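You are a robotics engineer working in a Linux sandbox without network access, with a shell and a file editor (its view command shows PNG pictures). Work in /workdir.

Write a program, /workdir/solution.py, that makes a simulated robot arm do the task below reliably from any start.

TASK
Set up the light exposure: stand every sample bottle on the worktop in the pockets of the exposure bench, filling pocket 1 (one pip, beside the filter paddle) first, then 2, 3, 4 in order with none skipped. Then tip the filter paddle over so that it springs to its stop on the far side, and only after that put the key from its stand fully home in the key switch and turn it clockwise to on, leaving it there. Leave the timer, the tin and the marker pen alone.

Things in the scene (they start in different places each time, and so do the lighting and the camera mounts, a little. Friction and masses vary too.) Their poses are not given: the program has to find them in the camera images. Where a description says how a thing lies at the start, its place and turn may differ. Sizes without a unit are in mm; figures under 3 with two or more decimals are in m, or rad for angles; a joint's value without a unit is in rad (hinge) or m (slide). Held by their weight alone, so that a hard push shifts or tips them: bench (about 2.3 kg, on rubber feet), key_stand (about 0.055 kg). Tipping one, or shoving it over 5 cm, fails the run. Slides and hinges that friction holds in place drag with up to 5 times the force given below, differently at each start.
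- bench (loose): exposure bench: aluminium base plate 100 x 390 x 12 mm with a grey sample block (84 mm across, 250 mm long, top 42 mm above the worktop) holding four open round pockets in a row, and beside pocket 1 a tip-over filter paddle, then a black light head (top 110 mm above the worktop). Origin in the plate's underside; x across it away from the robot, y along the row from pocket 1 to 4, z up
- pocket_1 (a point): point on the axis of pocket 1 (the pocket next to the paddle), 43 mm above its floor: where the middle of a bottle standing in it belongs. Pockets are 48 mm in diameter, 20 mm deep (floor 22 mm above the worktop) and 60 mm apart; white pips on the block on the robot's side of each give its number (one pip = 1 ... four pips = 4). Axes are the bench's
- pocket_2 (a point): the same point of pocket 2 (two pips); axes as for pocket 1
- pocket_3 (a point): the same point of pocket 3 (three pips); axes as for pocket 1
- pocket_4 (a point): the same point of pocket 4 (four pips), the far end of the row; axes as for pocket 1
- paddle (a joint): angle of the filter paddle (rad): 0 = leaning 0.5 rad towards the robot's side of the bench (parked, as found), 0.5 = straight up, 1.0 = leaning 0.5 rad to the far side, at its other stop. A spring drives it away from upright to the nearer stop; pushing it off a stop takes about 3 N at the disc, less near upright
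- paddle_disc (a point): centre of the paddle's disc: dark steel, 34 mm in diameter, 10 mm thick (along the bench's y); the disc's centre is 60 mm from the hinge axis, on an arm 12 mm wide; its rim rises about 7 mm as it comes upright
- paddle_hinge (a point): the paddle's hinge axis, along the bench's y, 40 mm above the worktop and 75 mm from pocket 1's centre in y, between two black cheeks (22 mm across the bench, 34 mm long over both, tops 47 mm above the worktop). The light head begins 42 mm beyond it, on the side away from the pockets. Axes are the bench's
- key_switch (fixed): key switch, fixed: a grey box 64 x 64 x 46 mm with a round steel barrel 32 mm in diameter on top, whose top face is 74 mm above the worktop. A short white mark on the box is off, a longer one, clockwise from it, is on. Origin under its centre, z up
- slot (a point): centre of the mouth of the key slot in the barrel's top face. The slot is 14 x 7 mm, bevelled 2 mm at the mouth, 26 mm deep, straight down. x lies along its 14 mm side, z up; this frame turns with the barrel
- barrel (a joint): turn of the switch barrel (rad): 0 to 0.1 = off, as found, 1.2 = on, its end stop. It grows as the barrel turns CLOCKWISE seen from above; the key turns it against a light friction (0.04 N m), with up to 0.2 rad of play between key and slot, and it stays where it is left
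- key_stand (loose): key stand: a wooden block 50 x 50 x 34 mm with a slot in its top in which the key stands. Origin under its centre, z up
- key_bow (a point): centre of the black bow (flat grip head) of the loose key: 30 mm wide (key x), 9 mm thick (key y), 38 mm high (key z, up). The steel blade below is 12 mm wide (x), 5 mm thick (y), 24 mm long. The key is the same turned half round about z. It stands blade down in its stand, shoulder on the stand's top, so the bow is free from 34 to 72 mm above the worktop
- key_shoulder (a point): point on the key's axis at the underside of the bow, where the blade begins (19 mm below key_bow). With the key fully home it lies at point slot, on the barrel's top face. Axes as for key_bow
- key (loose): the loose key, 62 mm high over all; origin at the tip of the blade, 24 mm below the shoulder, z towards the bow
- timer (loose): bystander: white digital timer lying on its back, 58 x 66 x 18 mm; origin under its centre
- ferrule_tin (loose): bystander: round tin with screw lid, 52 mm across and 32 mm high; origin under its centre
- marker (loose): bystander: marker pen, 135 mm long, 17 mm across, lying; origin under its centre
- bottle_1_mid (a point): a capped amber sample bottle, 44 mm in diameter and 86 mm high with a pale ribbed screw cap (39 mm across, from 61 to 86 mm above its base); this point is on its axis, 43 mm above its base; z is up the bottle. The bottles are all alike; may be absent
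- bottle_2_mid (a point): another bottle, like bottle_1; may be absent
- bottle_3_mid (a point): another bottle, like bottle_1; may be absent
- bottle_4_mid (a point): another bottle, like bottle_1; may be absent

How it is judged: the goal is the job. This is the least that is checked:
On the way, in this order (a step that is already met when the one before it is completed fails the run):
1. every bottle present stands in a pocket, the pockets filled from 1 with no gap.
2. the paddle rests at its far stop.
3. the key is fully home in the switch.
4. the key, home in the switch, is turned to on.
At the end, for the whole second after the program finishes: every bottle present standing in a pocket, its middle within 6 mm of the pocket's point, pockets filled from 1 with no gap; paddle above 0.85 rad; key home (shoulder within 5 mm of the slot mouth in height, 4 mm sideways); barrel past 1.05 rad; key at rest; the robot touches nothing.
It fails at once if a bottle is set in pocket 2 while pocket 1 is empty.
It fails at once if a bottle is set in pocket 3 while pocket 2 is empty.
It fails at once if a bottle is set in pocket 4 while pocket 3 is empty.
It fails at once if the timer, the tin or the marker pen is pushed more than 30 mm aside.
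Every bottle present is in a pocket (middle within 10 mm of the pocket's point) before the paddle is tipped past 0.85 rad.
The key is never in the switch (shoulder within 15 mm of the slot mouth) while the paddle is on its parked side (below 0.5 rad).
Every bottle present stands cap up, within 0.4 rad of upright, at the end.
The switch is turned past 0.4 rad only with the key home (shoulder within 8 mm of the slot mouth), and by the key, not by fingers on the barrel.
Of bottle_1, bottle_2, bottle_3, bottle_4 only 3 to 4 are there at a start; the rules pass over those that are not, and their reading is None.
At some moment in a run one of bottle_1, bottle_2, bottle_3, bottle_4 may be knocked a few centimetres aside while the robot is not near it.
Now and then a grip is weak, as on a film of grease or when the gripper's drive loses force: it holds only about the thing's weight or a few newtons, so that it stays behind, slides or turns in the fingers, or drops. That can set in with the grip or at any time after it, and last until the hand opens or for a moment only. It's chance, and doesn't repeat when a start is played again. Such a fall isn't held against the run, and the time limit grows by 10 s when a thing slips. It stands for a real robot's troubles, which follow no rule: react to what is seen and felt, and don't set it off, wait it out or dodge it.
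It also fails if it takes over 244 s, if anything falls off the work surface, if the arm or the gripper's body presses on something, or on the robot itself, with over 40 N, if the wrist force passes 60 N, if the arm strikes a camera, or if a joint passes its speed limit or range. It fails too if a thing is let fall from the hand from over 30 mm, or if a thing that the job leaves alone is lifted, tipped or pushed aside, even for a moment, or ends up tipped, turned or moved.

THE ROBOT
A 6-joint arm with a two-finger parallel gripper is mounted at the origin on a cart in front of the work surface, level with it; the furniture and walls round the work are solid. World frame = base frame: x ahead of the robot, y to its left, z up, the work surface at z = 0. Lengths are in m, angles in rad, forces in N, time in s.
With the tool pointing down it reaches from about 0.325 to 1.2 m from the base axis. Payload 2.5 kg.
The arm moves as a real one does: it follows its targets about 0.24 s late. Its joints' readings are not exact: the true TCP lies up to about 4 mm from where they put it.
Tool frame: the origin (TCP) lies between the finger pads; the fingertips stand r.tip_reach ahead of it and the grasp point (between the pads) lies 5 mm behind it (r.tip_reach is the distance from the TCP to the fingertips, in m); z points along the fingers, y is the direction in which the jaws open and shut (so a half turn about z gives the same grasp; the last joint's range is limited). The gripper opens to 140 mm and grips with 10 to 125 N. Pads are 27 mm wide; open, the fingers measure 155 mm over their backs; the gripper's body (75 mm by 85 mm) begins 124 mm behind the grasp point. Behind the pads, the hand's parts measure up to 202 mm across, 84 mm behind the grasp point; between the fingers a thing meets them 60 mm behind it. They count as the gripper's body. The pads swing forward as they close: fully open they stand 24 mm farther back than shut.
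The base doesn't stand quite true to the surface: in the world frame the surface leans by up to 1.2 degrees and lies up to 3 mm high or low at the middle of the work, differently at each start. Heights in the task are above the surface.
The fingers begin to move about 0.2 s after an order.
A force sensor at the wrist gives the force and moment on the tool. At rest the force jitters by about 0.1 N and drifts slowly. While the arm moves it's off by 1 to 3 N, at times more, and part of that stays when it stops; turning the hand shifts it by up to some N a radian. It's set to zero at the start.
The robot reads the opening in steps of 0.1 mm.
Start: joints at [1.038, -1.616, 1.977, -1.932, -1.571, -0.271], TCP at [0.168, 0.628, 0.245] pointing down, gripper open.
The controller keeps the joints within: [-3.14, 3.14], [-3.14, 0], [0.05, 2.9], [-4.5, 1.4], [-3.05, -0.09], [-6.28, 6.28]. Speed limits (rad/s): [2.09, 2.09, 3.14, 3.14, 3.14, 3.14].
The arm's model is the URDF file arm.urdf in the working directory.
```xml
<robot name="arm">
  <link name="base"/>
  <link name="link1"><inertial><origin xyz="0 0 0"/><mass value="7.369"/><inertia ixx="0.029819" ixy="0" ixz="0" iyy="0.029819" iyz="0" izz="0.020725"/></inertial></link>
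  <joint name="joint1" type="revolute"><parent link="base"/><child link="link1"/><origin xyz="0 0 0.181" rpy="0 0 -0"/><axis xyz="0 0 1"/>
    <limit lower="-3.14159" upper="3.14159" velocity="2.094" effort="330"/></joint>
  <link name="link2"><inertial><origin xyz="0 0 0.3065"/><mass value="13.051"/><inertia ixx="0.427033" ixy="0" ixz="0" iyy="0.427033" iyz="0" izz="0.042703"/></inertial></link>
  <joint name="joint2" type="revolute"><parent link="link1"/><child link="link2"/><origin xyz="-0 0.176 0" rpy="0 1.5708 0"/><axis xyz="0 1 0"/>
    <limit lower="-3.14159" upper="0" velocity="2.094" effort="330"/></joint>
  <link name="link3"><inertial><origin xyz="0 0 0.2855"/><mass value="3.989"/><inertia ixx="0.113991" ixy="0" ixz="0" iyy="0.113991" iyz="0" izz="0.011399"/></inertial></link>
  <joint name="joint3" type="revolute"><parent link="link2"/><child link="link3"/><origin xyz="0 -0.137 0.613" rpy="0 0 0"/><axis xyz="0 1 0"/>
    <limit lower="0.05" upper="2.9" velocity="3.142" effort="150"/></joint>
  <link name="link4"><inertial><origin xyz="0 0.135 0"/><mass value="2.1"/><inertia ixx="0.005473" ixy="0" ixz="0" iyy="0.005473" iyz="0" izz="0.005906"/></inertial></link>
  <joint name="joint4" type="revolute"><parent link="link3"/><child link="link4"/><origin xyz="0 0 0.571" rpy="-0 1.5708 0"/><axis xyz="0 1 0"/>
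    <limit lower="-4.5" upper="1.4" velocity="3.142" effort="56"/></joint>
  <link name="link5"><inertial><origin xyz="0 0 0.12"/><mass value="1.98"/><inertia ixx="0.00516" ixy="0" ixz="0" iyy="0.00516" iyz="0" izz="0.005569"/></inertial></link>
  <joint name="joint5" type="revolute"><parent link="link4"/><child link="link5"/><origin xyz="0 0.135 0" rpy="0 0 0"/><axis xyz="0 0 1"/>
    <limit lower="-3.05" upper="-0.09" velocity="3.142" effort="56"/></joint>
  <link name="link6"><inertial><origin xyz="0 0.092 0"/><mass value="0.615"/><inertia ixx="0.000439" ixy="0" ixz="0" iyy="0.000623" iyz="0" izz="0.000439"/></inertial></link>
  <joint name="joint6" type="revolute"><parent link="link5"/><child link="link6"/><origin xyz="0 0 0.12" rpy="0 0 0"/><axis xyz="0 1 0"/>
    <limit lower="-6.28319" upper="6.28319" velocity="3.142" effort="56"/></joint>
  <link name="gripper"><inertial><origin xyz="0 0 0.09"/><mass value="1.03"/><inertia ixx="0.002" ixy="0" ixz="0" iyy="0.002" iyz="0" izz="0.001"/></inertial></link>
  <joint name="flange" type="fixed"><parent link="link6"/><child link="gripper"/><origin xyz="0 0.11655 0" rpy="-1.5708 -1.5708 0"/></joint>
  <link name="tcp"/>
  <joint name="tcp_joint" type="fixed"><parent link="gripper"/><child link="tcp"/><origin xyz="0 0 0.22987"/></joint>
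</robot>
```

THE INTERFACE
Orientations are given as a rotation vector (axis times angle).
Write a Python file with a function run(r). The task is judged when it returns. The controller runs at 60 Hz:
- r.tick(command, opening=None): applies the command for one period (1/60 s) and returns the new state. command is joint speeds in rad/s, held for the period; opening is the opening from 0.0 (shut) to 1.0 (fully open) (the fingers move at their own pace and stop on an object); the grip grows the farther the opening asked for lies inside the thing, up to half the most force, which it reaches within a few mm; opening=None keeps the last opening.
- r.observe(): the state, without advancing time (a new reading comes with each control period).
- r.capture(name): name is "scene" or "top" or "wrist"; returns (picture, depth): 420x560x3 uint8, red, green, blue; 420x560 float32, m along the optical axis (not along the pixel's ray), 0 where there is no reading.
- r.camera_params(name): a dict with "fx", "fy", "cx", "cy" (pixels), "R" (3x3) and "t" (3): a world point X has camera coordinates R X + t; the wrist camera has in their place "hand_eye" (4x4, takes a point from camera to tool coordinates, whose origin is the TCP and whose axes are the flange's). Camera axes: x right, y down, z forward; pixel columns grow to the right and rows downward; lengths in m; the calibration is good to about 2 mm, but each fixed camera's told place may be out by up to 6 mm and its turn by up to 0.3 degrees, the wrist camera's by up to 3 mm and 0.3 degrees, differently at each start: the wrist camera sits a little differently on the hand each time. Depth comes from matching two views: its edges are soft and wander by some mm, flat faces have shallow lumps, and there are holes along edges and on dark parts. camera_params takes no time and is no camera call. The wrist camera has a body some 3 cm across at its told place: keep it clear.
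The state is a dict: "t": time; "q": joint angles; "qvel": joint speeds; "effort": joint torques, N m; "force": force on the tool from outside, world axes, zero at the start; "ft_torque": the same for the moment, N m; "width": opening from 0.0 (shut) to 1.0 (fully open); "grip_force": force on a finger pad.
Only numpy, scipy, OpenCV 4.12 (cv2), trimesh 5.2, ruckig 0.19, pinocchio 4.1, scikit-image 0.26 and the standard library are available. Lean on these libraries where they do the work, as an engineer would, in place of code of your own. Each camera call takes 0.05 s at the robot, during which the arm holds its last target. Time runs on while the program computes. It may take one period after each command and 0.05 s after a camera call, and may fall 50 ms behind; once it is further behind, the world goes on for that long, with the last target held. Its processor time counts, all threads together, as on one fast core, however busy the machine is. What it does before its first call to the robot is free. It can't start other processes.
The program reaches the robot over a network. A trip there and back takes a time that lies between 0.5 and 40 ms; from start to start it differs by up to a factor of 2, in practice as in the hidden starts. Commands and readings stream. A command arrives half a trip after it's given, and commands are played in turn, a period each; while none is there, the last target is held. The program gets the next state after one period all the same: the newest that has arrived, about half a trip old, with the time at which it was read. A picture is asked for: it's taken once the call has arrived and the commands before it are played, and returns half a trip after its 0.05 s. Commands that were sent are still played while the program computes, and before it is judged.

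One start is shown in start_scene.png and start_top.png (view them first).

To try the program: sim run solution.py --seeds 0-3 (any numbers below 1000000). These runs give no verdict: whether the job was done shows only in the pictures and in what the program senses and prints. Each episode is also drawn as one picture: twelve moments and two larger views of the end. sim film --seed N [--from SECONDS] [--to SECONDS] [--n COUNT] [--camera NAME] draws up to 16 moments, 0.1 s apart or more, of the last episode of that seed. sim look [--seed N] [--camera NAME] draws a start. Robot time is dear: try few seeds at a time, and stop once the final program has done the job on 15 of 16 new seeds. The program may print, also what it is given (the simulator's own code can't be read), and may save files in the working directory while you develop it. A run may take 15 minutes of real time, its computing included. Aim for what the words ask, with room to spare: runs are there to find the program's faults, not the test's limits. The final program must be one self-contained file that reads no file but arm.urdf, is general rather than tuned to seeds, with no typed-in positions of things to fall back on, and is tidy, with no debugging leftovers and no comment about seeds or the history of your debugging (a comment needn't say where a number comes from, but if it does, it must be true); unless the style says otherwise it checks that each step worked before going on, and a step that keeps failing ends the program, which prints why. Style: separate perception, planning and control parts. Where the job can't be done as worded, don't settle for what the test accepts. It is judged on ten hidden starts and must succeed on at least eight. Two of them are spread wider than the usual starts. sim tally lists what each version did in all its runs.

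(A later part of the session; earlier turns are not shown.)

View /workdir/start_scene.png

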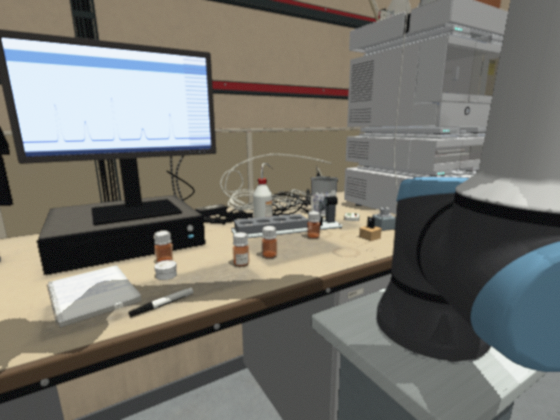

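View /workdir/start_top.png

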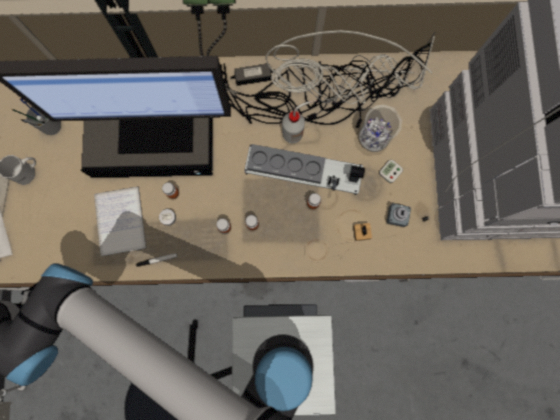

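```bash
cd /workdir; cp solution.py v1.py; python - <<'E'
s=open('solution.py').read()
def rep(a,b):
    global s
    assert s.count(a)==1,a
    s=s.replace(a,b)
def between(a,b,new):
    global s
    i=s.index(a);j=s.index(b,i) if b else len(s)
    s=s[:i]+new+s[j:]

rep("FULL_OPENING, TIP_REACH, TIP_SWING, FINGER_THICKNESS = 0.140, 0.014, 0.024, 0.0075",
"FULL_OPENING, TIP_REACH, TIP_SWING, FINGER_THICKNESS, PAD_WIDTH = 0.140, 0.014, 0.024, 0.0075, 0.027")
rep('''UP = np.array([0.0, 0.0, 1.0])
''','''UP = np.array([0.0, 0.0, 1.0])

# Choices.
TRAVEL_HEIGHT = 0.14
BOTTLE_GAP, RELEASE_GAP, KEY_GAP, FLAT_KEY_GAP = 0.064, 0.056, 0.034, 0.044
CARRY_HEIGHT = 0.026  # of a bottle's base: low enough for one that slides to land while still between the fingers
KEY_GRIP = 0.009 + TIP_REACH  # from the TCP down to the held key's shoulder
KEY_SLIDE = 0.030  # how far the key can slide down before it leaves the fingers
''')
rep('''def tip_reach(gap):''','''def placing(tool_point, point, yaw, pitch=0.0):
    """The hand pose that brings a point of the tool frame to a point of the worktop frame."""
    tcp = point - transform(pose_matrix([0, 0, 0, yaw, pitch]), np.asarray(tool_point, float))
    return hand_pose(tcp, tcp[2], yaw, pitch)


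def in_tool(pose, points):
    return transform(np.linalg.inv(pose_matrix(pose)), points)


def tip_reach(gap):''')
rep('''class Kinematics:''','''@dataclass
class Bottle:
    """A bottle in any attitude: the centre of its base and the unit vector towards its cap."""
    base: np.ndarray
    axis: np.ndarray

    def point(self, along):
        return self.base + along * self.axis

    @property
    def tilt(self):
        return np.arccos(np.clip(self.axis[2], -1, 1))


class Kinematics:''')
rep('''        self.seen = ndimage.binary_closing(np.isfinite(heights), iterations=2)
''','''        self.seen = ndimage.binary_closing(np.isfinite(heights), iterations=2)
''')
rep('''        self.heights = ndimage.median_filter(np.maximum(heights[tuple(nearest)], 0.0), 3).astype(np.float32)
''','''        heights = ndimage.median_filter(heights[tuple(nearest)], 3).astype(np.float32)
        self.heights = np.maximum(heights, 0)
        self.worktop = self.seen & (heights > -0.02)
''')
rep("colour[self.seen & (self.heights < 0.006)]","colour[self.worktop & (self.heights < 0.006)]")
rep('''        near = distance_from(bench.pocket(1.5)) < 0.7
        return self.best_places(np.where(pale & wide & near & ~self.on_bench(bench), cost, np.inf), 0.55)

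    def switches(self, bench):''','''        return self.best_places(np.where(pale & wide & self.beside(bench), cost, np.inf), 0.55)

    def newcomers(self, background, bench, seated):
        """Places where something of a bottle's size has appeared, other than in the `seated` pockets."""
        before = ndimage.maximum_filter(background, 5)
        risen = (self.heights - before > 0.018) & (before < 0.06) & (self.heights < 0.14) & self.worktop
        risen &= distance_from(bench.pocket(1.5)) < 0.7
        for index in seated:
            risen &= distance_from(bench.pocket(index)) > 0.034
        labels, count = ndimage.label(ndimage.binary_opening(risen, np.ones((3, 3))))
        patches = [GRID_XY[labels == label] for label in range(1, count + 1)]
        return [patch.mean(axis=0) for patch in patches if len(patch) * GRID_CELL ** 2 > 0.0006]

    def is_filled(self, pocket):
        return self.heights[distance_from(pocket) < 0.012].mean() > 0.075

    def switch(self, bench):''')
between('''    @staticmethod
    def on_bench''','''    def standing_bottles''','''    def beside(self, bench):
        """Mask of the worktop round the bench."""
        x, y = np.moveaxis(bench.to_bench(GRID_XY), -1, 0)
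        on_bench = (np.abs(x) < 0.058) & (y > -0.175) & (y < 0.225) | (np.hypot(x + 0.05, y - PADDLE_Y) < 0.03)
        return self.worktop & ~on_bench & (distance_from(bench.pocket(1.5)) < 0.7)

''')
rep("return self.best_places(np.where(grey & ~self.on_bench(bench), cost, np.inf), 1.2)",'return self.best_place(np.where(grey & self.beside(bench), cost, np.inf), 1.2, "key switch")')
rep("def key_stands(","def key_stand(")
rep("return self.best_places(np.where(wooden & ~self.on_bench(bench), cost, np.inf), 0.8)",'return self.best_place(np.where(wooden & self.beside(bench), cost, np.inf), 0.9, "key stand")')
rep("[..., 0], 0.010, 0.022) < 0.85","[..., 0], 0.010, 0.022) < 0.9")
rep("0, 0.028) > 1.1","0, 0.028) > 1.05")
rep('''    def bench(self):''','''    def best_place(self, cost, limit, name):
        places = self.best_places(cost, limit)
        if not places:
            raise StepFailed(f"the {name} is not in the overhead view")
        return places[0]

    def bench(self):''')
rep('''    def __init__(self, colour, depth, params, camera):
        self.colour, self.depth, self.params = colour.astype(np.float32), depth, params
        self.valid = depth > 0
''','''    def __init__(self, colour, depth, params, camera, q):
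        self.colour, self.depth, self.params, self.q = colour.astype(np.float32), depth, params, q
        self.valid = depth > 0
        self.in_hand = np.zeros_like(self.valid)
''')
rep('''        view = View(shots[0][0], depth, params, self.kinematics.base @ camera)
        bones = self.kinematics.skeleton(self.robot.observe()["q"])''','''        view = View(shots[0][0], depth, params, camera, self.robot.observe()["q"])
        bones = self.kinematics.skeleton(view.q)''')
rep('''self.kinematics.tool(q) @ self.hand_eye)
        view.q = q
        view.tool_points = transform(self.hand_eye, view.camera_points)
        x, y, z = np.moveaxis(view.tool_points, -1, 0)
''','''self.kinematics.tool(q) @ self.hand_eye, q)
        x, y, z = np.moveaxis(transform(self.hand_eye, view.camera_points), -1, 0)
''')
rep("        (x, y), size = cv2.minEnclosingCircle(patch[:, :2].astype(np.float32) * 1000)","        size = cv2.minEnclosingCircle(patch[:, :2].astype(np.float32) * 1000)[1]")
between("def cap_in_hand","def find_disc(",'''def cap_in_hand(view, hand_eye):
    """Centre of the top of the bottle between the fingers, in the tool frame, or None."""
    points = transform(hand_eye, view.camera_points[view.in_hand & (view.colour.min(axis=2) > 40)])
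    points = points[(np.abs(points[:, 1]) < 0.016) & (points[:, 2] > -0.065)]
    if len(points) < 600:
        return None
    top = points[points[:, 2] < np.percentile(points[:, 2], 20) + 0.003]
    return np.array([np.percentile(top[:, 0], [1, 99]).mean(), 0.0, np.median(top[:, 2])])


def fit_bottle(view, xy, background, others):
    """A bottle in any attitude near xy, fitted to what rises above the background, or None.

    `others` are the places of upright bottles to leave out.
    """
    mask = view.off_edges() & view.near(xy, 0.085, 0.008, 0.15)
    mask &= view.points[..., 2] > ndimage.maximum_filter(background, 3)[grid_index(view.points[..., :2])] + 0.008
    mask &= view.colour.max(axis=2) > 45
    for other in others:
        mask &= distance_from(other, view.points) > BOTTLE_RADIUS + 0.003
    if mask.sum() < 600:
        return None
    every = mask.sum() // 400
    points, colour = view.points[mask][::every], view.colour[mask][::every]
    amber = colour[:, 0] > 1.6 * colour[:, 1]

    def bottle(p):
        axis = np.append(np.sin(p[4]) * heading(p[3]), np.cos(p[4]))
        return Bottle(p[:3] - axis * BOTTLE_HEIGHT / 2, axis)

    def distances(p):
        model = bottle(p)
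        along = (points - model.base) @ model.axis
        radial = np.linalg.norm(points - model.base - along[:, None] * model.axis, axis=1)
        sideways = radial - np.interp(along, [CAP_START - 0.006, CAP_START], [BOTTLE_RADIUS, CAP_RADIUS])
        endways = np.maximum(-along, along - np.where(amber, CAP_START, BOTTLE_HEIGHT))
        return np.hypot(np.maximum(sideways, 0), np.maximum(endways, 0)) + np.minimum(np.maximum(sideways, endways), 0)

    centre = np.median(points, axis=0)
    fits = [least_squares(distances, [*(centre - UP * (0.035 - 0.012 * tilt)), direction, tilt], loss="cauchy",
                          f_scale=0.002, x_scale=[0.01, 0.01, 0.01, 0.3, 0.3], max_nfev=30)
            for tilt in (np.pi / 2, 0.5) for direction in np.arange(6) * np.pi / 3]
    best = min(fits, key=lambda fit: fit.cost)
    on_surface = (np.abs(best.fun) < 0.002) & (np.linalg.norm(points - best.x[:3], axis=1) < 0.05)
    if on_surface.mean() < 0.45 or on_surface.sum() * every < 1200:
        return None
    return bottle(best.x)


''')
rep('''    inside = view.plan_view(~cv2.dilate(view.in_hand.astype(np.uint8), np.ones((9, 9))).astype(bool), span, span, z, xy)[0] > 0.5
''','''    clear = cv2.dilate(view.in_hand.astype(np.uint8), np.ones((9, 9))) == 0
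    inside = view.plan_view(clear, span, span, z, xy)[0] > 0.5
''')
rep("count, labels, stats, _ = cv2.conn","_, labels, stats, _ = cv2.conn")
rep('''# ====================================================================== planning
''','''def find_flat_key(view):
    """A key that lies flat: the point under the middle of its bow, and the heading from blade to bow; or None."""
    brightness = view.colour.max(axis=2)
    dark = (brightness < 0.33 * np.median(brightness[view.valid])) & ~view.in_hand
    count, labels, stats, _ = cv2.connectedComponentsWithStats(dark.astype(np.uint8))
    for label in np.flatnonzero(stats[1:count, cv2.CC_STAT_AREA] > 500) + 1:
        points = view.points[(labels == label) & view.valid]
        if len(points) < 150:
            continue
        centre = np.median(points, axis=0)
        try:
            xy, yaw = find_dark_bar(view, centre[:2], centre[2], 0.015, BOW_HEIGHT, BOW_WIDTH)
        except StepFailed:
            continue
        for direction in yaw + np.arange(4) * np.pi / 2:
            blade = view.near(xy - (BOW_HEIGHT + BLADE_LENGTH) / 2 * heading(direction), 0.0045, -0.01, 0.1)
            if blade.sum() > 15 and abs(np.median(view.points[blade, 2]) - centre[2] + 0.002) < 0.0035:
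                return np.append(xy, centre[2] - BOW_THICKNESS), direction
    return None


# ====================================================================== planning
''')
between("class Obstacles:","    def distance(",'''class Obstacles:
    """A height map of the scene that tells how far points are from it."""

    LEVELS = np.concatenate([np.arange(0.010, 0.13, 0.006), np.arange(0.13, 0.65, 0.025)])

    def __init__(self, survey):
        self.heights = survey.heights.copy()
        self.background = survey.heights.copy()  # the overhead view, less the bottles that were fetched
        self.worktop = survey.worktop
        self.fields = None

    def update(self, view):
        """Take over what a wrist view shows. Tall things are kept, as it may look in under them."""
        seen = view.height_map(view.off_edges())
        fresh = np.isfinite(seen) & ((self.heights < 0.125) | (seen > self.heights))
        self.heights[fresh] = seen[fresh]
        self.fields = None

    def shift(self, xy):
        self.heights, self.background, self.worktop = (
            ndimage.shift(layer, xy / GRID_CELL, order=0, mode="nearest")
            for layer in (self.heights, self.background, self.worktop))
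        self.fields = None

    def add(self, xy, radius, height):
        np.maximum(self.heights, height, out=self.heights, where=distance_from(xy) < radius)
        self.fields = None

    def remove(self, xy, radius, height=None):
        """Cut a disc down to a height, or else to the background."""
        limit = self.background if height is None else height
        np.minimum(self.heights, limit, out=self.heights, where=distance_from(xy) < radius)
        self.fields = None

    def free_spots(self, xy, radius):
        """Places on the bare worktop with that much room round them, well apart, the nearest to xy first."""
        free = (ndimage.distance_transform_edt(self.heights < 0.007) * GRID_CELL > radius) \\
            & (ndimage.distance_transform_edt(self.worktop | (self.heights > 0.007)) * GRID_CELL > radius + 0.02)
        spots = GRID_XY[::6, ::6][free[::6, ::6]]
        here = [np.array(xy[:2])] if free[grid_index(xy[:2])] else []
        return here + list(spots[np.argsort(distance_from(xy, spots))][:40])

''')
rep("(0, 0, -0.345, 0.065)]","(0, 0, -0.345, 0.055)]")
between("def bottle_spheres","class Planner",'''def bottle_spheres(bottle):
    """Spheres that cover a held bottle, given in the tool frame."""
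    across = np.array([np.cross([0, 1, 0], bottle.axis), [0, 1, 0]])
    rim = [(*(bottle.point(0.006) + 0.016 * heading(a) @ across), 0.006) for a in np.arange(8) * np.pi / 4]
    return np.array(rim + [(*bottle.point(along), BOTTLE_RADIUS) for along in (0.022, 0.045, 0.068)])


def key_spheres(tip, axis):
    """Spheres that cover a held key, given its tip and its direction in the tool frame."""
    return np.array([(*(tip + along * axis), 0.007) for along in np.arange(0.007, 0.05, 0.012)])


def yaws_near(yaw):
    """Headings all round, the nearest to `yaw` first."""
    return [wrap(yaw + offset) for offset in sorted(np.arange(-11, 13) * np.pi / 12, key=abs)]


def both_ways(yaw, near):
    """The heading and its opposite, the nearer to `near` first."""
    return sorted((wrap(yaw), wrap(yaw + np.pi)), key=lambda option: abs(wrap(option - near)))


def leaning_holds(tilt, direction):
    """Ways to hold a thing that leans by `tilt` towards `direction`: (yaw, pitch, pitch once it is upright)."""
    rests = [0.0, 0.5] if tilt < 0.75 else [tilt - 0.785, tilt - 0.62, tilt - 0.95]
    for rest in rests:
        yield wrap(direction + np.pi), tilt - rest, -rest
        yield wrap(direction), rest - tilt, rest


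''')
rep('''        if np.hypot(pose[0], pose[1]) < 0.25:
            return None
        seed = self.home.copy()
        seed[0] = np.arctan2(pose[1], pose[0]) - 0.3
''','''        wrist = transform(pose_matrix(pose), np.array([0, 0, -0.346]))
        if np.hypot(wrist[0], wrist[1]) < 0.32:
            return None
        seed = self.home.copy()
        seed[0] = np.arctan2(wrist[1], wrist[0]) - 0.3
''')
rep('''            if self.obstacles.distance(links).min() < 0.085 or links[:, 2].min() < 0.1:
''','''            if self.obstacles.distance(links[:-1]).min() < 0.07 or links[:, 2].min() < 0.1:
''')
between('''    @staticmethod
    def unwind''',"# ====================================================================== control",'''    @staticmethod
    def unwind(poses, current):
        """The poses, less the whole turns that make the first the shortest turn away yet leave the last joint room."""
        yaw = current[3] + wrap(poses[0][3] - current[3])
        turns = (yaw if abs(yaw) < 3.4 else wrap(yaw)) - poses[0][3]
        return [shifted(pose, [0, 0, 0, turns]) for pose in poses]

    def choose(self, options, gap, enough=0.008, least=0.0, load=None):
        """The first option (a list of waypoints) with room enough, or else the roomiest."""
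        best = (least, None)
        for waypoints in options:
            room = self.clearance(self.sweep(waypoints), gap, load)
            if room > best[0] and self.arm_fits(waypoints):
                best = (room + 0.001, waypoints)
                if room >= enough:
                    break
        if best[1] is None:
            raise StepFailed("there is no room for the hand")
        return best[1]

    def route(self, start, goal, gap, load=None):
        """Waypoints from start to goal: up, across as low as is clear (by a detour if need be), down."""
        goal = self.unwind([goal], start)[0]
        along = goal[:2] - start[:2]
        aside = np.array([-along[1], along[0]]) / max(np.linalg.norm(along), 1e-6)
        needed = min(self.MARGIN, self.clearance([start, goal], gap, load) - 0.002)
        for z in max(start[2], goal[2]) + np.array([0, 0.02, 0.045, 0.075, 0.11, 0.16]):
            a, b = at_height(start, z), at_height(goal, z)
            turns = [[hand_pose(b, z, a[3], a[4])], [hand_pose(a, z, b[3], b[4])]]
            detours = [[shifted(a + share * (b - a), side * offset * aside)]
                       for offset in (0.04, 0.08, 0.13) for side in (1, -1) for share in (0.5, 0.2, 0.8)]
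            for via in [[]] + turns + detours:
                across = self.sweep([a, *via, b])
                if self.clearance(across, gap, load) >= needed and self.arm_fits(across[1:-1:4]):
                    return [a, *via, b, goal]
        raise StepFailed("there is no clear path")

    def viewpoint(self, xy, z, yaw, gap):
        """A pose at height z or above that has the wrist camera straight over xy."""
        camera = self.cameras.hand_eye[:3, 3] * [1, 1, 0]
        poses = (placing(camera, np.append(xy[:2], height), option)
                 for height in (z, z + 0.04) for option in yaws_near(yaw))
        return self.choose(([pose, pose] for pose in poses), gap, enough=0.015, least=0.006)[0]

    def calibration_poses(self, bench, gap):
        """Over the pips: two poses a half turn apart, and the second moved towards pocket 1."""
        row = bench.yaw + np.pi / 2
        poses = (hand_pose(bench.to_worktop([x, 0.09]), z, row)
                 for x in (-PIP_OFFSET, -PIP_OFFSET - 0.012) for z in (0.15, 0.18, 0.21))
        return self.choose(([shifted(pose, [0, 0, 0, -np.pi]), pose, shifted(pose, -0.09 * heading(row))]
                            for pose in poses), gap, enough=0.02, least=0.006)

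    def standing_grasp(self, base, yaw):
        """Poses over and round an upright bottle: low on its body where there is room, else higher."""
        reach = tip_reach(2 * BOTTLE_RADIUS)
        return self.choose(([hand_pose(base, base[2] + TRAVEL_HEIGHT, option),
                             hand_pose(base, base[2] + tips + reach, option)]
                            for tips in (0.032, 0.046, 0.066) for option in yaws_near(yaw)), BOTTLE_GAP)

    def leaning_grasp(self, bottle):
        """Poses over and round a bottle that leans or lies."""
        holds = leaning_holds(bottle.tilt, np.arctan2(bottle.axis[1], bottle.axis[0]))
        grasps = (placing([0, 0, 0.004], bottle.point(along), yaw, pitch)
                  for yaw, pitch, _ in holds for along in (0.042, 0.052, 0.032))
        return self.choose(([at_height(grasp, grasp[2] + 0.1), grasp] for grasp in grasps), RELEASE_GAP,
                           enough=0.005, least=-0.003)

    def standing_room(self, current, tool_point, pitch, gap, radius):
        """Poses over and at the nearest free spot, with the tool point on the worktop."""
        poses = (placing(tool_point, np.append(spot, 0.0), yaw, pitch)
                 for spot in self.obstacles.free_spots(current, radius) for yaw in yaws_near(current[3])[::3])
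        return self.choose(([at_height(pose, pose[2] + 0.06), pose] for pose in poses), gap, least=0.002)

    def way_to_pocket(self, bench, index, held, gap):
        """Waypoints from in front of the bench to over a pocket, so that no other pocket is crossed."""
        drop, pocket, row = held.base[2], bench.pocket(index), bench.yaw + np.pi / 2
        seats = ([hand_pose(pocket, TRAVEL_HEIGHT, yaw), hand_pose(pocket, drop + POCKET_FLOOR, yaw)]
                 for turn in (0, 0.3, -0.3, 0.6, -0.6) for yaw in (row + turn, row + turn - np.pi))
        yaw = self.choose(seats, RELEASE_GAP, enough=0.006, least=-0.004)[0][3]

        def ways():
            for low in (CARRY_HEIGHT, BLOCK_TOP + 0.016, 0.086, 0.10, 0.125):
                high = drop + max(low, BLOCK_TOP + 0.016)
                for aside in (0.0, 0.035, -0.035):
                    gate = bench.to_worktop([-0.092, index * POCKET_PITCH + aside])
                    yield [hand_pose(gate, drop + low, yaw), hand_pose(gate, high, yaw), hand_pose(pocket, high, yaw)]

        return self.choose(ways(), gap, enough=0.006, least=-0.004, load=bottle_spheres(held))

    def paddle_stroke(self, bench, hinge):
        """Poses that bring the shut fingers down beside the disc and roll it over the top.

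        The fingers rise with the disc's rim: in a level push the friction between them locks the paddle.
        """
        def stroke(tips, yaw):
            def touching(lean):
                x = PADDLE_ARM * np.sin(lean) - DISC_RADIUS - FINGER_THICKNESS
                rise = DISC_RADIUS * (lean + PADDLE_LEAN) + PADDLE_ARM * (np.cos(lean) - np.cos(PADDLE_LEAN))
                return hand_pose(bench.to_worktop(hinge + [x, 0]), tips + TIP_REACH + 1.25 * rise, yaw)

            near = shifted(touching(-PADDLE_LEAN), [*(-0.004 * heading(bench.yaw)), -0.004])
            beside = shifted(near, -0.007 * heading(bench.yaw))
            return [at_height(beside, 0.15), beside, near, touching(-0.27), touching(0.0), touching(0.3)]

        row = bench.yaw + np.pi / 2
        beside = self.choose((stroke(tips, yaw)[:2] for tips in (0.074, 0.079, 0.084) for yaw in (row, row - np.pi)),
                             0.0, enough=0.002, least=-0.004)[1]
        return stroke(beside[2] - TIP_REACH + 0.004, beside[3])

    def key_grasp(self, shoulder, yaw, near, turn=0.0):
        """Poses over and round an upright key, with room to turn it clockwise by `turn`."""
        grasps = (hand_pose(shoulder, shoulder[2] + KEY_GRIP, option) for option in both_ways(yaw, near))
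        return self.choose(([shifted(grasp, [0, 0, 0.055]), grasp, shifted(grasp, [0, 0, 0, -turn])]
                            for grasp in grasps), KEY_GAP, enough=0.001, least=-0.01)[:2]

    def flat_key_grasp(self, under_bow, direction, slot, slot_yaw):
        """For a key lying flat: poses over and round its bow, with the pads' lower corners on the surface,
        and the yaw and pitch at which the hand then holds it upright and in line with the slot."""
        corner_at = under_bow + np.append(0.007 * heading(direction), 0.0)
        for yaw, pitch, upright in leaning_holds(np.pi / 2, direction):
            corner = [-np.sign(pitch) * PAD_WIDTH / 2, 0, tip_reach(FLAT_KEY_GAP)]
            grasp = placing(corner, corner_at, yaw, pitch)
            homes = (placing(corner, slot + 0.026 * UP, option, upright)
                     for option in both_ways(slot_yaw + np.pi / 2, yaw))
            try:
                over = self.choose([[at_height(grasp, grasp[2] + 0.1), shifted(grasp, 0.004 * UP)]], FLAT_KEY_GAP,
                                   least=-0.002)[0]
                home = self.choose(([shifted(home, 0.06 * UP), shifted(home, 0.01 * UP)] for home in homes),
                                   FLAT_KEY_GAP, enough=0.001, least=-0.003)[0]
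            except StepFailed:
                continue
            return over, grasp, home[3], upright
        raise StepFailed("there is no room to pick the key up")


''')
rep('''            if np.linalg.norm(self.force - start_force) > self.BUMP_FORCE and np.linalg.norm(self.force) > self.BUMP_FORCE:''',
'''            if min(np.linalg.norm(self.force - start_force), np.linalg.norm(self.force)) > self.BUMP_FORCE:''')
between("    def lower_into(",None,'''    def descend(self, z):
        """Go down to a height through what should be free space."""
        self.zero_force()
        if self.feel(at_height(self.pose, z), 0.11, 9.0) is not None:
            raise StepFailed("the fingers met something on the way down")

    def touch_down(self, z, slack=0.005):
        """Lower until the load meets a surface that is expected with the hand at z."""
        self.zero_force()
        if self.feel(at_height(self.pose, min(self.pose[2], z + slack)), 0.04, 4.0) is None:
            self.feel(at_height(self.pose, z - slack), 0.008, 4.0)

    def is_caught(self):
        """Whether the load is in a hole: it is stopped both ways along the jaws' direction."""
        start = self.pose.copy()
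        middle = shifted(start, 0.001 * UP)
        self.move(middle, 0.02)
        self.zero_force()
        stops = [self.feel(shifted(middle, side * 0.005 * heading(start[3] + np.pi / 2)), 0.006, 3.0)
                 for side in (1, -1)]
        self.move(middle, 0.02)
        return all(stop is not None for stop in stops)

    def lower_into(self, bottom, is_in):
        """Lower the load into a hole, stepping the way that the hole's rim pushes it.

        `bottom` is the hand's height with the load right down. A load that has slid in the fingers
        gets there early; `is_in()` tells that from meeting the rim. Returns whether the load is in.
        """
        first, aim, slack, force = self.pose.copy(), self.pose.copy(), 0.004, 5.0
        for attempt in range(8):
            self.zero_force()
            met = self.feel(at_height(aim, min(self.pose[2], bottom + 0.002)), 0.014, force)
            if met is None:
                met = self.feel(at_height(aim, bottom - slack), 0.005, force)
            if met is None or self.pose[2] < bottom + slack:
                return True
            sideways = np.linalg.norm(met[:2])
            if sideways < 0.6 * met[2] and is_in():
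                return True
            self.move(shifted(self.pose, 0.004 * UP), 0.05)
            if sideways > 0.4 * met[2]:
                aim = shifted(aim, 0.0012 * met[:2] / sideways)
            else:
                aim = shifted(first, (0.0025 + 0.0003 * attempt) * heading(first[3] + 2.6 * attempt))
            self.move(at_height(aim, self.pose[2]), 0.05)
        return False

    def grip(self, gap):
        """Close on a thing. Returns a test of whether that grip has since changed."""
        self.jaws(gap)
        held_gap, held_force = self.gap, self.state["grip_force"]
        return lambda: abs(self.gap - held_gap) > 0.0008 or self.state["grip_force"] < 0.6 * held_force

    def turn_to_stop(self, angle):
        """Turn clockwise until a stop that is expected after about `angle`. Returns whether it was felt."""
        self.zero_force()
        start, gap, limit = self.pose.copy(), self.gap, 0.5

        def stopped():
            return self.twist[2] > limit or self.gap > gap + 0.004

        if not self.move(shifted(start, [0, 0, 0, -max(angle - 0.1, 0)]), turn_speed=0.7, until=stopped):
            limit = 0.2 + max(self.twist[2], 0.15)
            if not self.move(shifted(start, [0, 0, 0, -angle - 0.45]), turn_speed=0.2, until=stopped):
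                return False
        return self.gap < gap + 0.003


# ====================================================================== the job

class Job:
    def __init__(self, robot):
        self.kinematics = Kinematics()
        self.cameras = Cameras(robot, self.kinematics)
        self.arm = Arm(robot, self.kinematics)
        self.home, self.home_joints = self.arm.pose.copy(), self.arm.target.copy()
        self.obstacles = self.planner = self.bench = self.switch = self.stand = None
        self.loose, self.dismissed, self.seated = [], [], set()
        self.parked_disc = self.slot = self.slot_yaw = self.key_left_at = None

    def run(self):
        self.repeat("finding the things", self.find_things, 3)
        self.repeat("calibrating the wrist camera", self.calibrate, 3)
        self.repeat("loading the bottles", self.load_bottles, 8)
        self.repeat("tipping the paddle", self.tip_paddle, 3)
        self.repeat("finding the slot", self.find_slot, 3)
        self.repeat("switching on", self.switch_on, 6)
        self.say("done")

    def say(self, text):
        print(f"{self.arm.state['t']:5.1f} s  {text}")

    def repeat(self, name, step, tries):
        self.say(name)
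        for _ in range(tries):
            try:
                return step()
            except StepFailed as failure:
                reason = str(failure)
                self.say(f"  setback: {reason}")
        raise GiveUp(f"{name} failed {tries} times, last because {reason}")

    # ------------------------------------------------------------------ getting about and looking

    def rise(self, z=TRAVEL_HEIGHT):
        self.arm.move(at_height(self.arm.pose, max(self.arm.pose[2], z)), 0.2)

    def go(self, pose, gap):
        """Travel with an empty hand."""
        self.rise(min(pose[2], TRAVEL_HEIGHT))
        widest = max(gap, self.arm.gap)
        self.arm.set_gap(gap)
        for waypoint in self.planner.route(self.arm.pose, pose, widest):
            self.arm.move(waypoint, 0.4)

    def look(self):
        self.arm.settle()
        view = self.cameras.wrist()
        self.obstacles.update(view)
        return view

    def look_down_on(self, xy, gap, z=TRAVEL_HEIGHT, yaw=None):
        self.go(self.planner.viewpoint(xy, z, self.arm.pose[3] if yaw is None else yaw, gap), gap)
        return self.look()

    def find_things(self):
        survey = Survey(self.cameras.top())
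        self.bench = survey.bench()
        self.switch, self.stand = survey.switch(self.bench), survey.key_stand(self.bench)
        self.loose = [xy for xy in survey.standing_bottles(self.bench) if distance_from(self.switch, xy) > 0.04]
        self.dismissed = [self.switch]
        self.obstacles = Obstacles(survey)
        self.planner = Planner(self.kinematics, self.cameras, self.obstacles, self.home_joints)
        # The overhead view shows narrow things too low.
        for xy in self.loose:
            self.obstacles.add(xy, BOTTLE_RADIUS, BOTTLE_HEIGHT)
        self.obstacles.add(self.stand, BOW_WIDTH / 2, STAND_TOP + BOW_HEIGHT)

    def calibrate(self):
        arm, gap, views = self.arm, 0.07, []
        poses = self.planner.calibration_poses(self.bench, gap)
        self.go(poses[0], gap)
        for pose in self.planner.unwind(poses, arm.pose):
            arm.move(pose)
            arm.wait(0.2)
            arm.settle()
            views.append(self.cameras.wrist())
        shift = self.cameras.top_shift.copy()
        try:
            self.bench = self.cameras.calibrate(views, self.bench)
        finally:
            arm.pose = self.kinematics.pose(arm.target, arm.pose[3])
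        shift = self.cameras.top_shift - shift
        self.obstacles.shift(shift)
        self.loose = [xy + shift for xy in self.loose]
        self.switch, self.stand = self.switch + shift, self.stand + shift
        for view in views:
            self.obstacles.update(view)

    # ------------------------------------------------------------------ bottles

    @property
    def row_yaw(self):
        return self.bench.yaw + np.pi / 2

    def load_bottles(self):
        while True:
            if not self.loose or len(self.seated) == 4:
                self.take_stock()
                if not self.loose or len(self.seated) == 4:
                    break
            index = min(set(range(4)) - self.seated)
            gate = self.bench.to_worktop([-0.09, index * POCKET_PITCH])
            self.loose.sort(key=lambda xy: distance_from(gate, xy))
            self.fetch(self.loose.pop(0), index)
        if len(self.seated) < 3 or max(self.seated) >= len(self.seated):
            raise StepFailed("a bottle is missing")

    def take_stock(self):
        """With the arm out of the way, see from overhead which pockets are filled and what is left."""
        self.go(self.home, BOTTLE_GAP)
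        self.arm.settle()
        survey = Survey(self.cameras.top())
        self.seated = {index for index in self.seated if survey.is_filled(self.bench.pocket(index))}
        self.loose = survey.newcomers(self.obstacles.background, self.bench, self.seated)
        self.loose += [xy for xy in survey.standing_bottles(self.bench)
                       if all(distance_from(xy, known) > 0.04 for known in self.loose + self.dismissed)]
        for xy in self.loose:
            self.obstacles.add(xy, BOTTLE_RADIUS, BOTTLE_HEIGHT)
        self.say(f"  {len(self.seated)} in pockets, {len(self.loose)} left")

    def confirm_seated(self, view, index):
        if find_cap(view, self.bench.pocket(index), 0.005, POCKET_FLOOR) is None:
            return False
        self.seated.add(index)
        self.say(f"  pocket {index + 1} is filled")
        return True

    def fetch(self, xy, index):
        """Deal with the bottle that is thought to be near xy."""
        try:
            pose = self.planner.viewpoint(xy, TRAVEL_HEIGHT, self.row_yaw, BOTTLE_GAP)
        except StepFailed:
            self.dismissed.append(xy)
            raise
        self.go(pose, BOTTLE_GAP)
        view = self.look()
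        if distance_from(self.bench.pocket(index), xy) < 0.06 and self.confirm_seated(view, index):
            return
        background = np.where((distance_from(xy) < 0.036) & (self.obstacles.background > 0.0)
                              & (self.obstacles.background[grid_index(xy)] > 0.06), 0.0, self.obstacles.background)
        caps = [cap for cap in find_caps(view, xy, 0.1)
                if all(distance_from(cap, other) > 0.015 for other in self.loose)]
        if caps:
            self.obstacles.background = background
            cap = caps[0]
            if distance_from(xy, cap) > 0.025:
                view = self.look_down_on(cap, BOTTLE_GAP)
                cap = (find_caps(view, cap, 0.02) or [cap])[0]
            self.load(np.append(cap[:2], view.level_near(cap, 0.1, 0.0)), index)
            return
        others = self.loose + [self.bench.pocket(filled) for filled in self.seated]
        bottle = fit_bottle(view, xy, background, others)
        if bottle is None:
            self.dismissed.append(xy)
            raise StepFailed("no bottle is where one was expected")
        self.obstacles.background = background
        middle = bottle.point(BOTTLE_HEIGHT / 2)
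        self.loose.append(middle[:2])
        bottle = fit_bottle(self.look_down_on(middle, BOTTLE_GAP), middle, background, others)
        if bottle is None or np.linalg.norm(bottle.point(BOTTLE_HEIGHT / 2) - middle) > 0.008:
            raise StepFailed("a fallen bottle has not come to rest")
        self.loose.pop()
        self.stand_up(bottle)

    def grasp_bottle(self, bottle, over, grasp, gap):
        """Close on the bottle. Returns it in the tool frame, and the test of whether the grip has changed."""
        self.go(over, gap)
        self.arm.descend(grasp[2])
        changed = self.arm.grip(0.025)
        if not 0.032 < self.arm.gap < 0.048:
            self.let_go(bottle.base)
            raise StepFailed("the fingers did not close on the bottle")
        base, top = in_tool(grasp, np.array([bottle.base, bottle.point(1.0)]))
        return Bottle(base, top - base), changed

    def let_go(self, xy):
        """Open the hand, draw it up and note that a bottle is near xy."""
        self.arm.jaws(RELEASE_GAP)
        self.rise(max(TRAVEL_HEIGHT, self.arm.pose[2] + 0.05))
        self.loose.append(np.array(xy[:2]))
        self.obstacles.add(xy, BOTTLE_RADIUS, BOTTLE_HEIGHT)

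    def held_cap(self):
        self.arm.settle()
        return cap_in_hand(self.cameras.wrist(), self.cameras.hand_eye) if self.arm.gap > 0.030 else None

    def load(self, base, index):
        """Take the bottle that stands at `base` to a pocket."""
        arm, pocket = self.arm, self.bench.pocket(index)
        self.obstacles.remove(base, 0.034)
        try:
            over, grasp = self.planner.standing_grasp(base, self.row_yaw)
            held = Bottle(np.array([0, 0, grasp[2] - base[2]]), -UP)
            way = self.planner.way_to_pocket(self.bench, index, held, 2 * BOTTLE_RADIUS)
            self.go(over, BOTTLE_GAP)
            lifted = at_height(arm.pose, grasp[2] + CARRY_HEIGHT)
            path = self.planner.route(lifted, way[0], 2 * BOTTLE_RADIUS, bottle_spheres(held))
        except StepFailed:
            self.obstacles.add(base, BOTTLE_RADIUS, BOTTLE_HEIGHT)
            raise
        way = self.planner.unwind(way, path[-1])
        held, changed = self.grasp_bottle(Bottle(base, UP), over, grasp, BOTTLE_GAP)
        gripped = self.held_cap()
        if gripped is None:
            self.let_go(base)
            raise StepFailed("the bottle is not in the hand")

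        def shift():
            cap = self.held_cap()
            if cap is None:
                self.let_go(arm.pose)
                raise StepFailed("the bottle slipped out of the hand")
            return cap - gripped

        try:
            for leg in ([lifted], path, way[1:]):
                slipped = any(arm.move(waypoint, 0.2, until=changed) for waypoint in leg)
                moved = shift()
                if slipped or np.linalg.norm(moved) > 0.003:
                    self.say(f"  the grip gave way: the bottle has moved {np.linalg.norm(moved) * 1000:.0f} mm")
                    if distance_from(pocket, arm.pose) > 0.06:
                        raise StepFailed("the bottle slipped in the hand")
                    self.rise(way[-1][2] + moved[2] - 0.008)
                    moved = shift()
                    if abs(moved[0]) > 0.004 or arm.pose[2] - held.base[2] - moved[2] < BLOCK_TOP + 0.002:
                        raise StepFailed("the bottle slipped in the hand")
                    break
            aim = placing([gripped[0] + moved[0], 0, held.base[2] + moved[2]], np.append(pocket, POCKET_FLOOR), way[-1][3])
            arm.move(at_height(aim, arm.pose[2]), 0.1)
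            arm.move(shifted(aim, (BLOCK_TOP - POCKET_FLOOR + 0.005) * UP), 0.1)
            if not arm.lower_into(aim[2], lambda: arm.pose[2] - held.base[2] - shift()[2] < POCKET_FLOOR + 0.005):
                raise StepFailed("the bottle does not go into the pocket")
        except StepFailed:
            if arm.opening * FULL_OPENING < RELEASE_GAP - 0.001:
                self.set_down(held.base + shift() * [0, 0, 1])
            raise
        self.let_go(pocket)
        arm.jaws(0.085)
        view = self.look()
        if not self.confirm_seated(view, index):
            raise StepFailed("the bottle does not stand in its pocket")
        self.loose.pop()
        self.obstacles.add(pocket, BOTTLE_RADIUS, POCKET_FLOOR + BOTTLE_HEIGHT)
        with suppress(StepFailed):
            self.bench = refine_bench(view, self.bench)

    def set_down(self, base):
        """Stand the held bottle, whose base is at `base` in the tool frame, on the worktop close by."""
        arm = self.arm
        pose = self.planner.unwind(self.planner.standing_room(arm.pose, base, 0.0, RELEASE_GAP, 0.026), arm.pose)[1]
        if np.abs(pose - arm.pose)[[0, 1, 3]].max() > 0.002:
            load = bottle_spheres(Bottle(base, -UP))
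            self.rise(arm.pose[2] + 0.012)
            for waypoint in self.planner.route(arm.pose, shifted(pose, 0.012 * UP), arm.gap, load):
                arm.move(waypoint, 0.1)
        arm.touch_down(pose[2])
        self.let_go(pose)

    def stand_up(self, bottle):
        """Take a bottle that lies, leans or stands on something, and stand it on the worktop."""
        arm = self.arm
        self.say(f"  standing up a bottle that is {bottle.tilt:.2f} rad off upright")
        for along in np.linspace(0.01, BOTTLE_HEIGHT - 0.01, 4):
            self.obstacles.remove(bottle.point(along), 0.03)
        if bottle.tilt < 0.1:
            bottle = Bottle(bottle.point(BOTTLE_HEIGHT / 2) - UP * BOTTLE_HEIGHT / 2, UP)
            over, grasp = self.planner.standing_grasp(bottle.base, arm.pose[3])
        else:
            over, grasp = self.planner.leaning_grasp(bottle)
        base, top = in_tool(grasp, np.array([bottle.base, bottle.point(1.0)]))
        pitch = np.arctan2(top[0] - base[0], base[2] - top[2])
        pose = self.planner.standing_room(grasp, base, pitch, RELEASE_GAP, 0.042)[1]
        held, changed = self.grasp_bottle(bottle, over, grasp, RELEASE_GAP)
        try:
            raised = shifted(arm.pose, 0.05 * UP)
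            for waypoint in self.planner.route(raised, shifted(pose, 0.015 * UP), arm.gap, bottle_spheres(held)):
                if arm.move(waypoint, 0.15, 1.2, until=lambda: arm.gap < 0.030):
                    raise StepFailed("the bottle slipped out of the hand")
        finally:
            if arm.gap > 0.030:
                arm.touch_down(pose[2], 0.008)
            self.let_go(transform(pose_matrix(arm.pose), held.base))

    # ------------------------------------------------------------------ paddle

    def see_disc(self):
        view = self.look_down_on(self.bench.to_worktop([-0.03, PADDLE_Y]), KEY_GAP, 0.15, self.row_yaw)
        return find_disc(view, self.bench)

    def tip_paddle(self):
        arm, disc = self.arm, self.see_disc()
        if self.parked_disc is None:
            self.parked_disc = disc
        if disc[0] - self.parked_disc[0] < DISC_SWING:
            over, *stroke = self.planner.paddle_stroke(self.bench, disc + [DISC_SWING, 0])
            self.go(over, 0.0)
            stroke = self.planner.unwind(stroke, arm.pose)
            arm.descend(stroke[0][2])
            for pose, speed in zip(stroke[1:], (0.04, 0.025, 0.03, 0.04)):
                if arm.feel(pose, speed, 9.0) is not None:
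                    break
            arm.move(shifted(arm.pose, -0.008 * heading(self.bench.yaw)), 0.1)
            disc = self.see_disc()
        if disc[0] - self.parked_disc[0] < 2 * DISC_SWING - 0.006:
            raise StepFailed("the paddle is not at its far stop")

    # ------------------------------------------------------------------ key

    def find_slot(self):
        view = self.look_down_on(self.switch, KEY_GAP, 0.115, self.arm.pose[3] + self.slot_turn())
        self.slot, self.slot_yaw = find_slot(view, self.switch)

    def slot_turn(self):
        return 0.0

    def see_upright_key(self, xy, shoulder):
        """Shoulder point and heading of the key if it stands near xy, else None."""
        view = self.look_down_on(xy, KEY_GAP, shoulder + 0.075)
        try:
            return find_upright_key(view, xy[:2], shoulder)
        except StepFailed:
            return None

    def switch_on(self):
        """Bring the key from wherever it is to on, and see that it is."""
        arm = self.arm
        key = None if self.key_left_at is None else self.see_upright_key(self.slot, self.slot[2])
        if key is None:
            if not self.insert_key():
                key = self.see_upright_key(self.slot, self.slot[2])
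                if key is None:
                    raise StepFailed("the key did not stay in the switch")
        if key is not None:
            shoulder, yaw = key
            self.obstacles.remove(shoulder, 0.024, BARREL_TOP)
            self.grasp_key(np.append(self.slot[:2], max(shoulder[2], self.slot[2])), yaw, BARREL_TRAVEL + 0.3)
            arm.lower_into(self.slot[2] + KEY_GRIP, arm.is_caught)
            if arm.pose[2] > self.slot[2] + KEY_GRIP + 0.004:
                self.release_key()
                raise StepFailed("the key does not go fully home")
        self.say("  the key is home")
        felt_stop = arm.turn_to_stop(BARREL_TRAVEL - (0.0 if key is None else self.turned(key[1])))
        self.release_key()
        key = self.see_upright_key(self.slot, self.slot[2])
        if key is None or abs(key[0][2] - self.slot[2]) > 0.004:
            raise StepFailed("the key is not home in the switch")
        turned = self.turned(key[1])
        self.say(f"  the key is turned by {turned:.2f} rad")
        if turned < (BARREL_TRAVEL - 0.1 if felt_stop else BARREL_TRAVEL + 0.1):
            raise StepFailed("the switch is not at its stop")

    def turned(self, key_yaw):
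        """The key's clockwise turn from where the slot was found."""
        return wrap(self.slot_yaw - key_yaw - BARREL_TRAVEL / 2, np.pi) + BARREL_TRAVEL / 2

    def grasp_key(self, shoulder, yaw, turn=0.0, near=None):
        over, grasp = self.planner.key_grasp(shoulder, yaw, self.arm.pose[3] if near is None else near, turn)
        self.go(over, KEY_GAP)
        self.arm.descend(grasp[2])
        self.arm.grip(0.0)
        if not 0.003 < self.arm.gap < 0.013:
            self.release_key()
            raise StepFailed("the fingers did not close on the key")

    def release_key(self):
        self.key_left_at = self.arm.pose[:2].copy()
        self.arm.jaws(max(KEY_GAP, self.arm.gap + 0.016))
        self.rise(max(TRAVEL_HEIGHT, self.arm.pose[2] + 0.04))

    def insert_key(self):
        """Fetch the key and put it in the slot. Returns whether the hand still holds it, ready to turn."""
        arm = self.arm
        key = self.see_upright_key(self.stand, STAND_TOP)
        if key is None:
            tip, axis, home = self.pick_up_flat_key()
        else:
            shoulder, yaw = key
            self.stand = shoulder[:2]
            self.obstacles.remove(shoulder, 0.024, STAND_TOP)
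            home = self.planner.key_grasp(self.slot, self.slot_yaw, arm.pose[3], BARREL_TRAVEL + 0.3)[1]
            self.grasp_key(shoulder, yaw, near=home[3])
            tip, axis = np.array([0, 0, KEY_GRIP + BLADE_LENGTH]), -UP
        held_gap = arm.gap
        room = KEY_SLIDE if key is not None else 0.012
        over = shifted(home, (BLADE_LENGTH + room) * UP)
        try:
            start = at_height(arm.pose, over[2])
            path = self.planner.route(start, over, held_gap, key_spheres(tip - (room - 0.012) * axis, axis))
            arm.move(shifted(arm.pose, (BLADE_LENGTH + 0.004) * UP), 0.06)
            for waypoint in path:
                if arm.move(waypoint, 0.2, 1.2, until=lambda: arm.gap < held_gap / 2):
                    raise StepFailed("the key slipped out of the hand")
            if not arm.lower_into(home[2], arm.is_caught):
                raise StepFailed("the key does not go into the slot")
            if arm.gap < held_gap / 2:
                raise StepFailed("the key slipped out of the hand")
        except StepFailed:
            if arm.gap > held_gap / 2:
                self.lay_key_down(tip, axis)
            self.release_key()
            raise
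        if key is not None and arm.pose[2] < home[2] + 0.004:
            return True
        self.release_key()
        return False

    def lay_key_down(self, tip, axis):
        """Bring the held key's tip down on a free spot, from where it can be picked up afresh."""
        arm = self.arm
        self.rise(arm.pose[2] + BLADE_LENGTH + 0.01)
        over, pose = self.planner.standing_room(arm.pose, tip, arm.pose[4], FLAT_KEY_GAP, 0.06)
        for waypoint in self.planner.route(arm.pose, over, arm.gap, key_spheres(tip, axis)):
            arm.move(waypoint, 0.2)
        arm.touch_down(pose[2], KEY_SLIDE)

    def pick_up_flat_key(self):
        """Find the fallen key and grip its bow by the edges with the hand aslant.

        Returns the key's tip and direction in the tool frame, and the hand's pose with the key home.
        """
        arm, key = self.arm, None
        places = [self.stand, self.slot[:2]] if self.key_left_at is None else [self.key_left_at, self.stand, self.slot[:2]]
        for xy in places + [places[0] + 0.13 * heading(angle) for angle in np.arange(4) * np.pi / 2]:
            with suppress(StepFailed):
                key = find_flat_key(self.look_down_on(xy, KEY_GAP, 0.2))
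            if key is not None:
                key = find_flat_key(self.look_down_on(key[0], KEY_GAP)) or key
                break
        if key is None:
            raise StepFailed("the key is nowhere to be seen")
        self.say("  picking up the fallen key")
        under_bow, direction = key
        axis = np.append(heading(direction), 0.0)
        for along in (-0.03, 0.0):
            self.obstacles.remove(under_bow + along * axis, 0.027, under_bow[2])
        over, grasp, yaw, pitch = self.planner.flat_key_grasp(under_bow, direction, self.slot, self.slot_yaw)
        self.go(over, FLAT_KEY_GAP)
        arm.descend(grasp[2] + 0.008)
        arm.touch_down(grasp[2], 0.007)
        shoulder = under_bow - axis * BOW_HEIGHT / 2 + (arm.pose[2] - grasp[2] + BOW_THICKNESS / 2) * UP
        arm.move(shifted(arm.pose, 0.002 * UP), 0.02)
        arm.grip(0.015)
        if not 0.022 < arm.gap < 0.034:
            self.release_key()
            raise StepFailed("the fingers did not close on the key")
        shoulder, tip = in_tool(arm.pose, np.array([shoulder, shoulder - BLADE_LENGTH * axis])) * [1, 0, 1]
        return tip, (shoulder - tip) / BLADE_LENGTH, placing(shoulder, self.slot, yaw, pitch)


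def run(r):
    try:
        Job(r).run()
    except GiveUp as failure:
        print(f"stopped: {failure}")
''')
between("def find_cap(view","def cap_in_hand",'''def find_caps(view, xy, reach, base=0.0):
    """Centres of the tops of the bottles that stand on the level `base` within reach of xy, the nearest first."""
    top = base + BOTTLE_HEIGHT
    mask = view.near(xy, reach + 0.03, top - 0.006, top + 0.005)
    caps = [cap for cap in find_discs(view.points, mask, CAP_RADIUS) if distance_from(xy, cap) < reach]
    return sorted(caps, key=lambda cap: distance_from(xy, cap))


''')
rep("if find_cap(view, self.bench.pocket(index), 0.005, POCKET_FLOOR) is None:","if not find_caps(view, self.bench.pocket(index), 0.005, POCKET_FLOOR):")
rep("from dataclasses import","from contextlib import suppress\nfrom dataclasses import")
rep('''        view = self.look_down_on(self.switch, KEY_GAP, 0.115, self.arm.pose[3] + self.slot_turn())
        self.slot, self.slot_yaw = find_slot(view, self.switch)

    def slot_turn(self):
        return 0.0
''','''        try:
            self.slot, self.slot_yaw = find_slot(self.look_down_on(self.switch, KEY_GAP, 0.115), self.switch)
        except StepFailed:
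            self.look_down_on(self.switch, KEY_GAP, 0.115, self.arm.pose[3] + np.pi / 2)
            raise
''')
rep('self.find_slot, 3)','self.locate_slot, 3)');rep("    def find_slot(self):","    def locate_slot(self):")
rep("self.arm.gap < held_gap / 2","x") if False else None
rep("arm.grip(0.015)","arm.grip(0.0)")
open('solution.py','w').write(s)
E
python -c "import solution"; sh dev.sh 3-5
```

```text
seed 3: stopped at 224.67 s: the program stopped with an error, or used up its computing time (224.67 s, 5.66 s of it while the program computed)
  peaks (forces smoothed over 0.04 s; joint_speed as a share of its limit): {'wrist_N': 19.64, 'joint_speed': 0.52}
  printed:
    Traceback (most recent call last):
      File "/workdir/dev.py", line 1590, in run
        pickle.dump(dict(log=w.log,shots=w.shots,p={n:r.camera_params(n) for n in('top','wrist','scene')}),open(f,'wb'))
        ~~~~~~~~~~~^^^^^^^^^^^^^^^^^^^^^^^^^^^^^^^^^^^^^^^^^^^^^^^^^^^^^^^^^^^^^^^^^^^^^^^^^^^^^^^^^^^^^^^^^^^^^^^^^^^^^
    OSError: [Errno 27] File too large
      0.0 s  finding the things
      0.0 s  calibrating the wrist camera
      8.2 s  loading the bottles
     23.4 s    pocket 1 is filled
     38.5 s    pocket 2 is filled
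     53.7 s    pocket 3 is filled
     70.6 s    pocket 4 is filled
     74.0 s    4 in pockets, 0 left
     74.0 s  tipping the paddle
     86.3 s  finding the slot
     87.9 s  switching on
    152.1 s    setback: the key does not go into the slot
    161.4 s    picking up the fallen key
    167.6 s    setback: the fingers met something on the way down
    183.2 s    setback: the key is nowhere to be seen
    197.1 s    setback: the key is nowhere to be seen
    210.8 s    setback: the key is nowhere to be seen
    224.6 s    setback: the key is nowhere to be seen
    stopped: switching on failed 6 times, last because the key is nowhere to be seen
    d/run_7318606171.pkl
seed 4: ran (91.82 s, 1.73 s of it while the program computed)
  peaks (forces smoothed over 0.04 s; joint_speed as a share of its limit): {'wrist_N': 11.32, 'joint_speed': 0.51}
  printed:
      0.0 s  finding the things
      0.0 s  calibrating the wrist camera
      7.9 s  loading the bottles
     23.2 s    pocket 1 is filled
     39.1 s    pocket 2 is filled
     54.4 s    pocket 3 is filled
     57.7 s    3 in pockets, 0 left
     57.7 s  tipping the paddle
     69.7 s  finding the slot
     71.4 s  switching on
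     84.4 s    the key is home
     90.3 s    the key is turned by 1.29 rad
     90.3 s  done
    d/run_7100103238.pkl
seed 5: ran (86.94 s, 1.66 s of it while the program computed)
  peaks (forces smoothed over 0.04 s; joint_speed as a share of its limit): {'wrist_N': 12.57, 'joint_speed': 0.51}
  printed:
      0.0 s  finding the things
      0.0 s  calibrating the wrist camera
      8.0 s  loading the bottles
     23.1 s    pocket 1 is filled
     37.7 s    pocket 2 is filled
     53.2 s    pocket 3 is filled
     56.6 s    3 in pockets, 0 left
     56.6 s  tipping the paddle
     68.9 s    setback: the paddle is not at its far stop
     77.2 s    setback: the paddle is not at its far stop
     85.4 s    setback: the paddle is not at its far stop
    stopped: tipping the paddle failed 3 times, last because the paddle is not at its far stop
    d/run_7085482743.pkl
seed 3 drawn, picture: /workdir/pics/film_21_3.png
seed 4 drawn, picture: /workdir/pics/film_21_4.png
seed 5 drawn, picture: /workdir/pics/film_21_5.png
3 run
```

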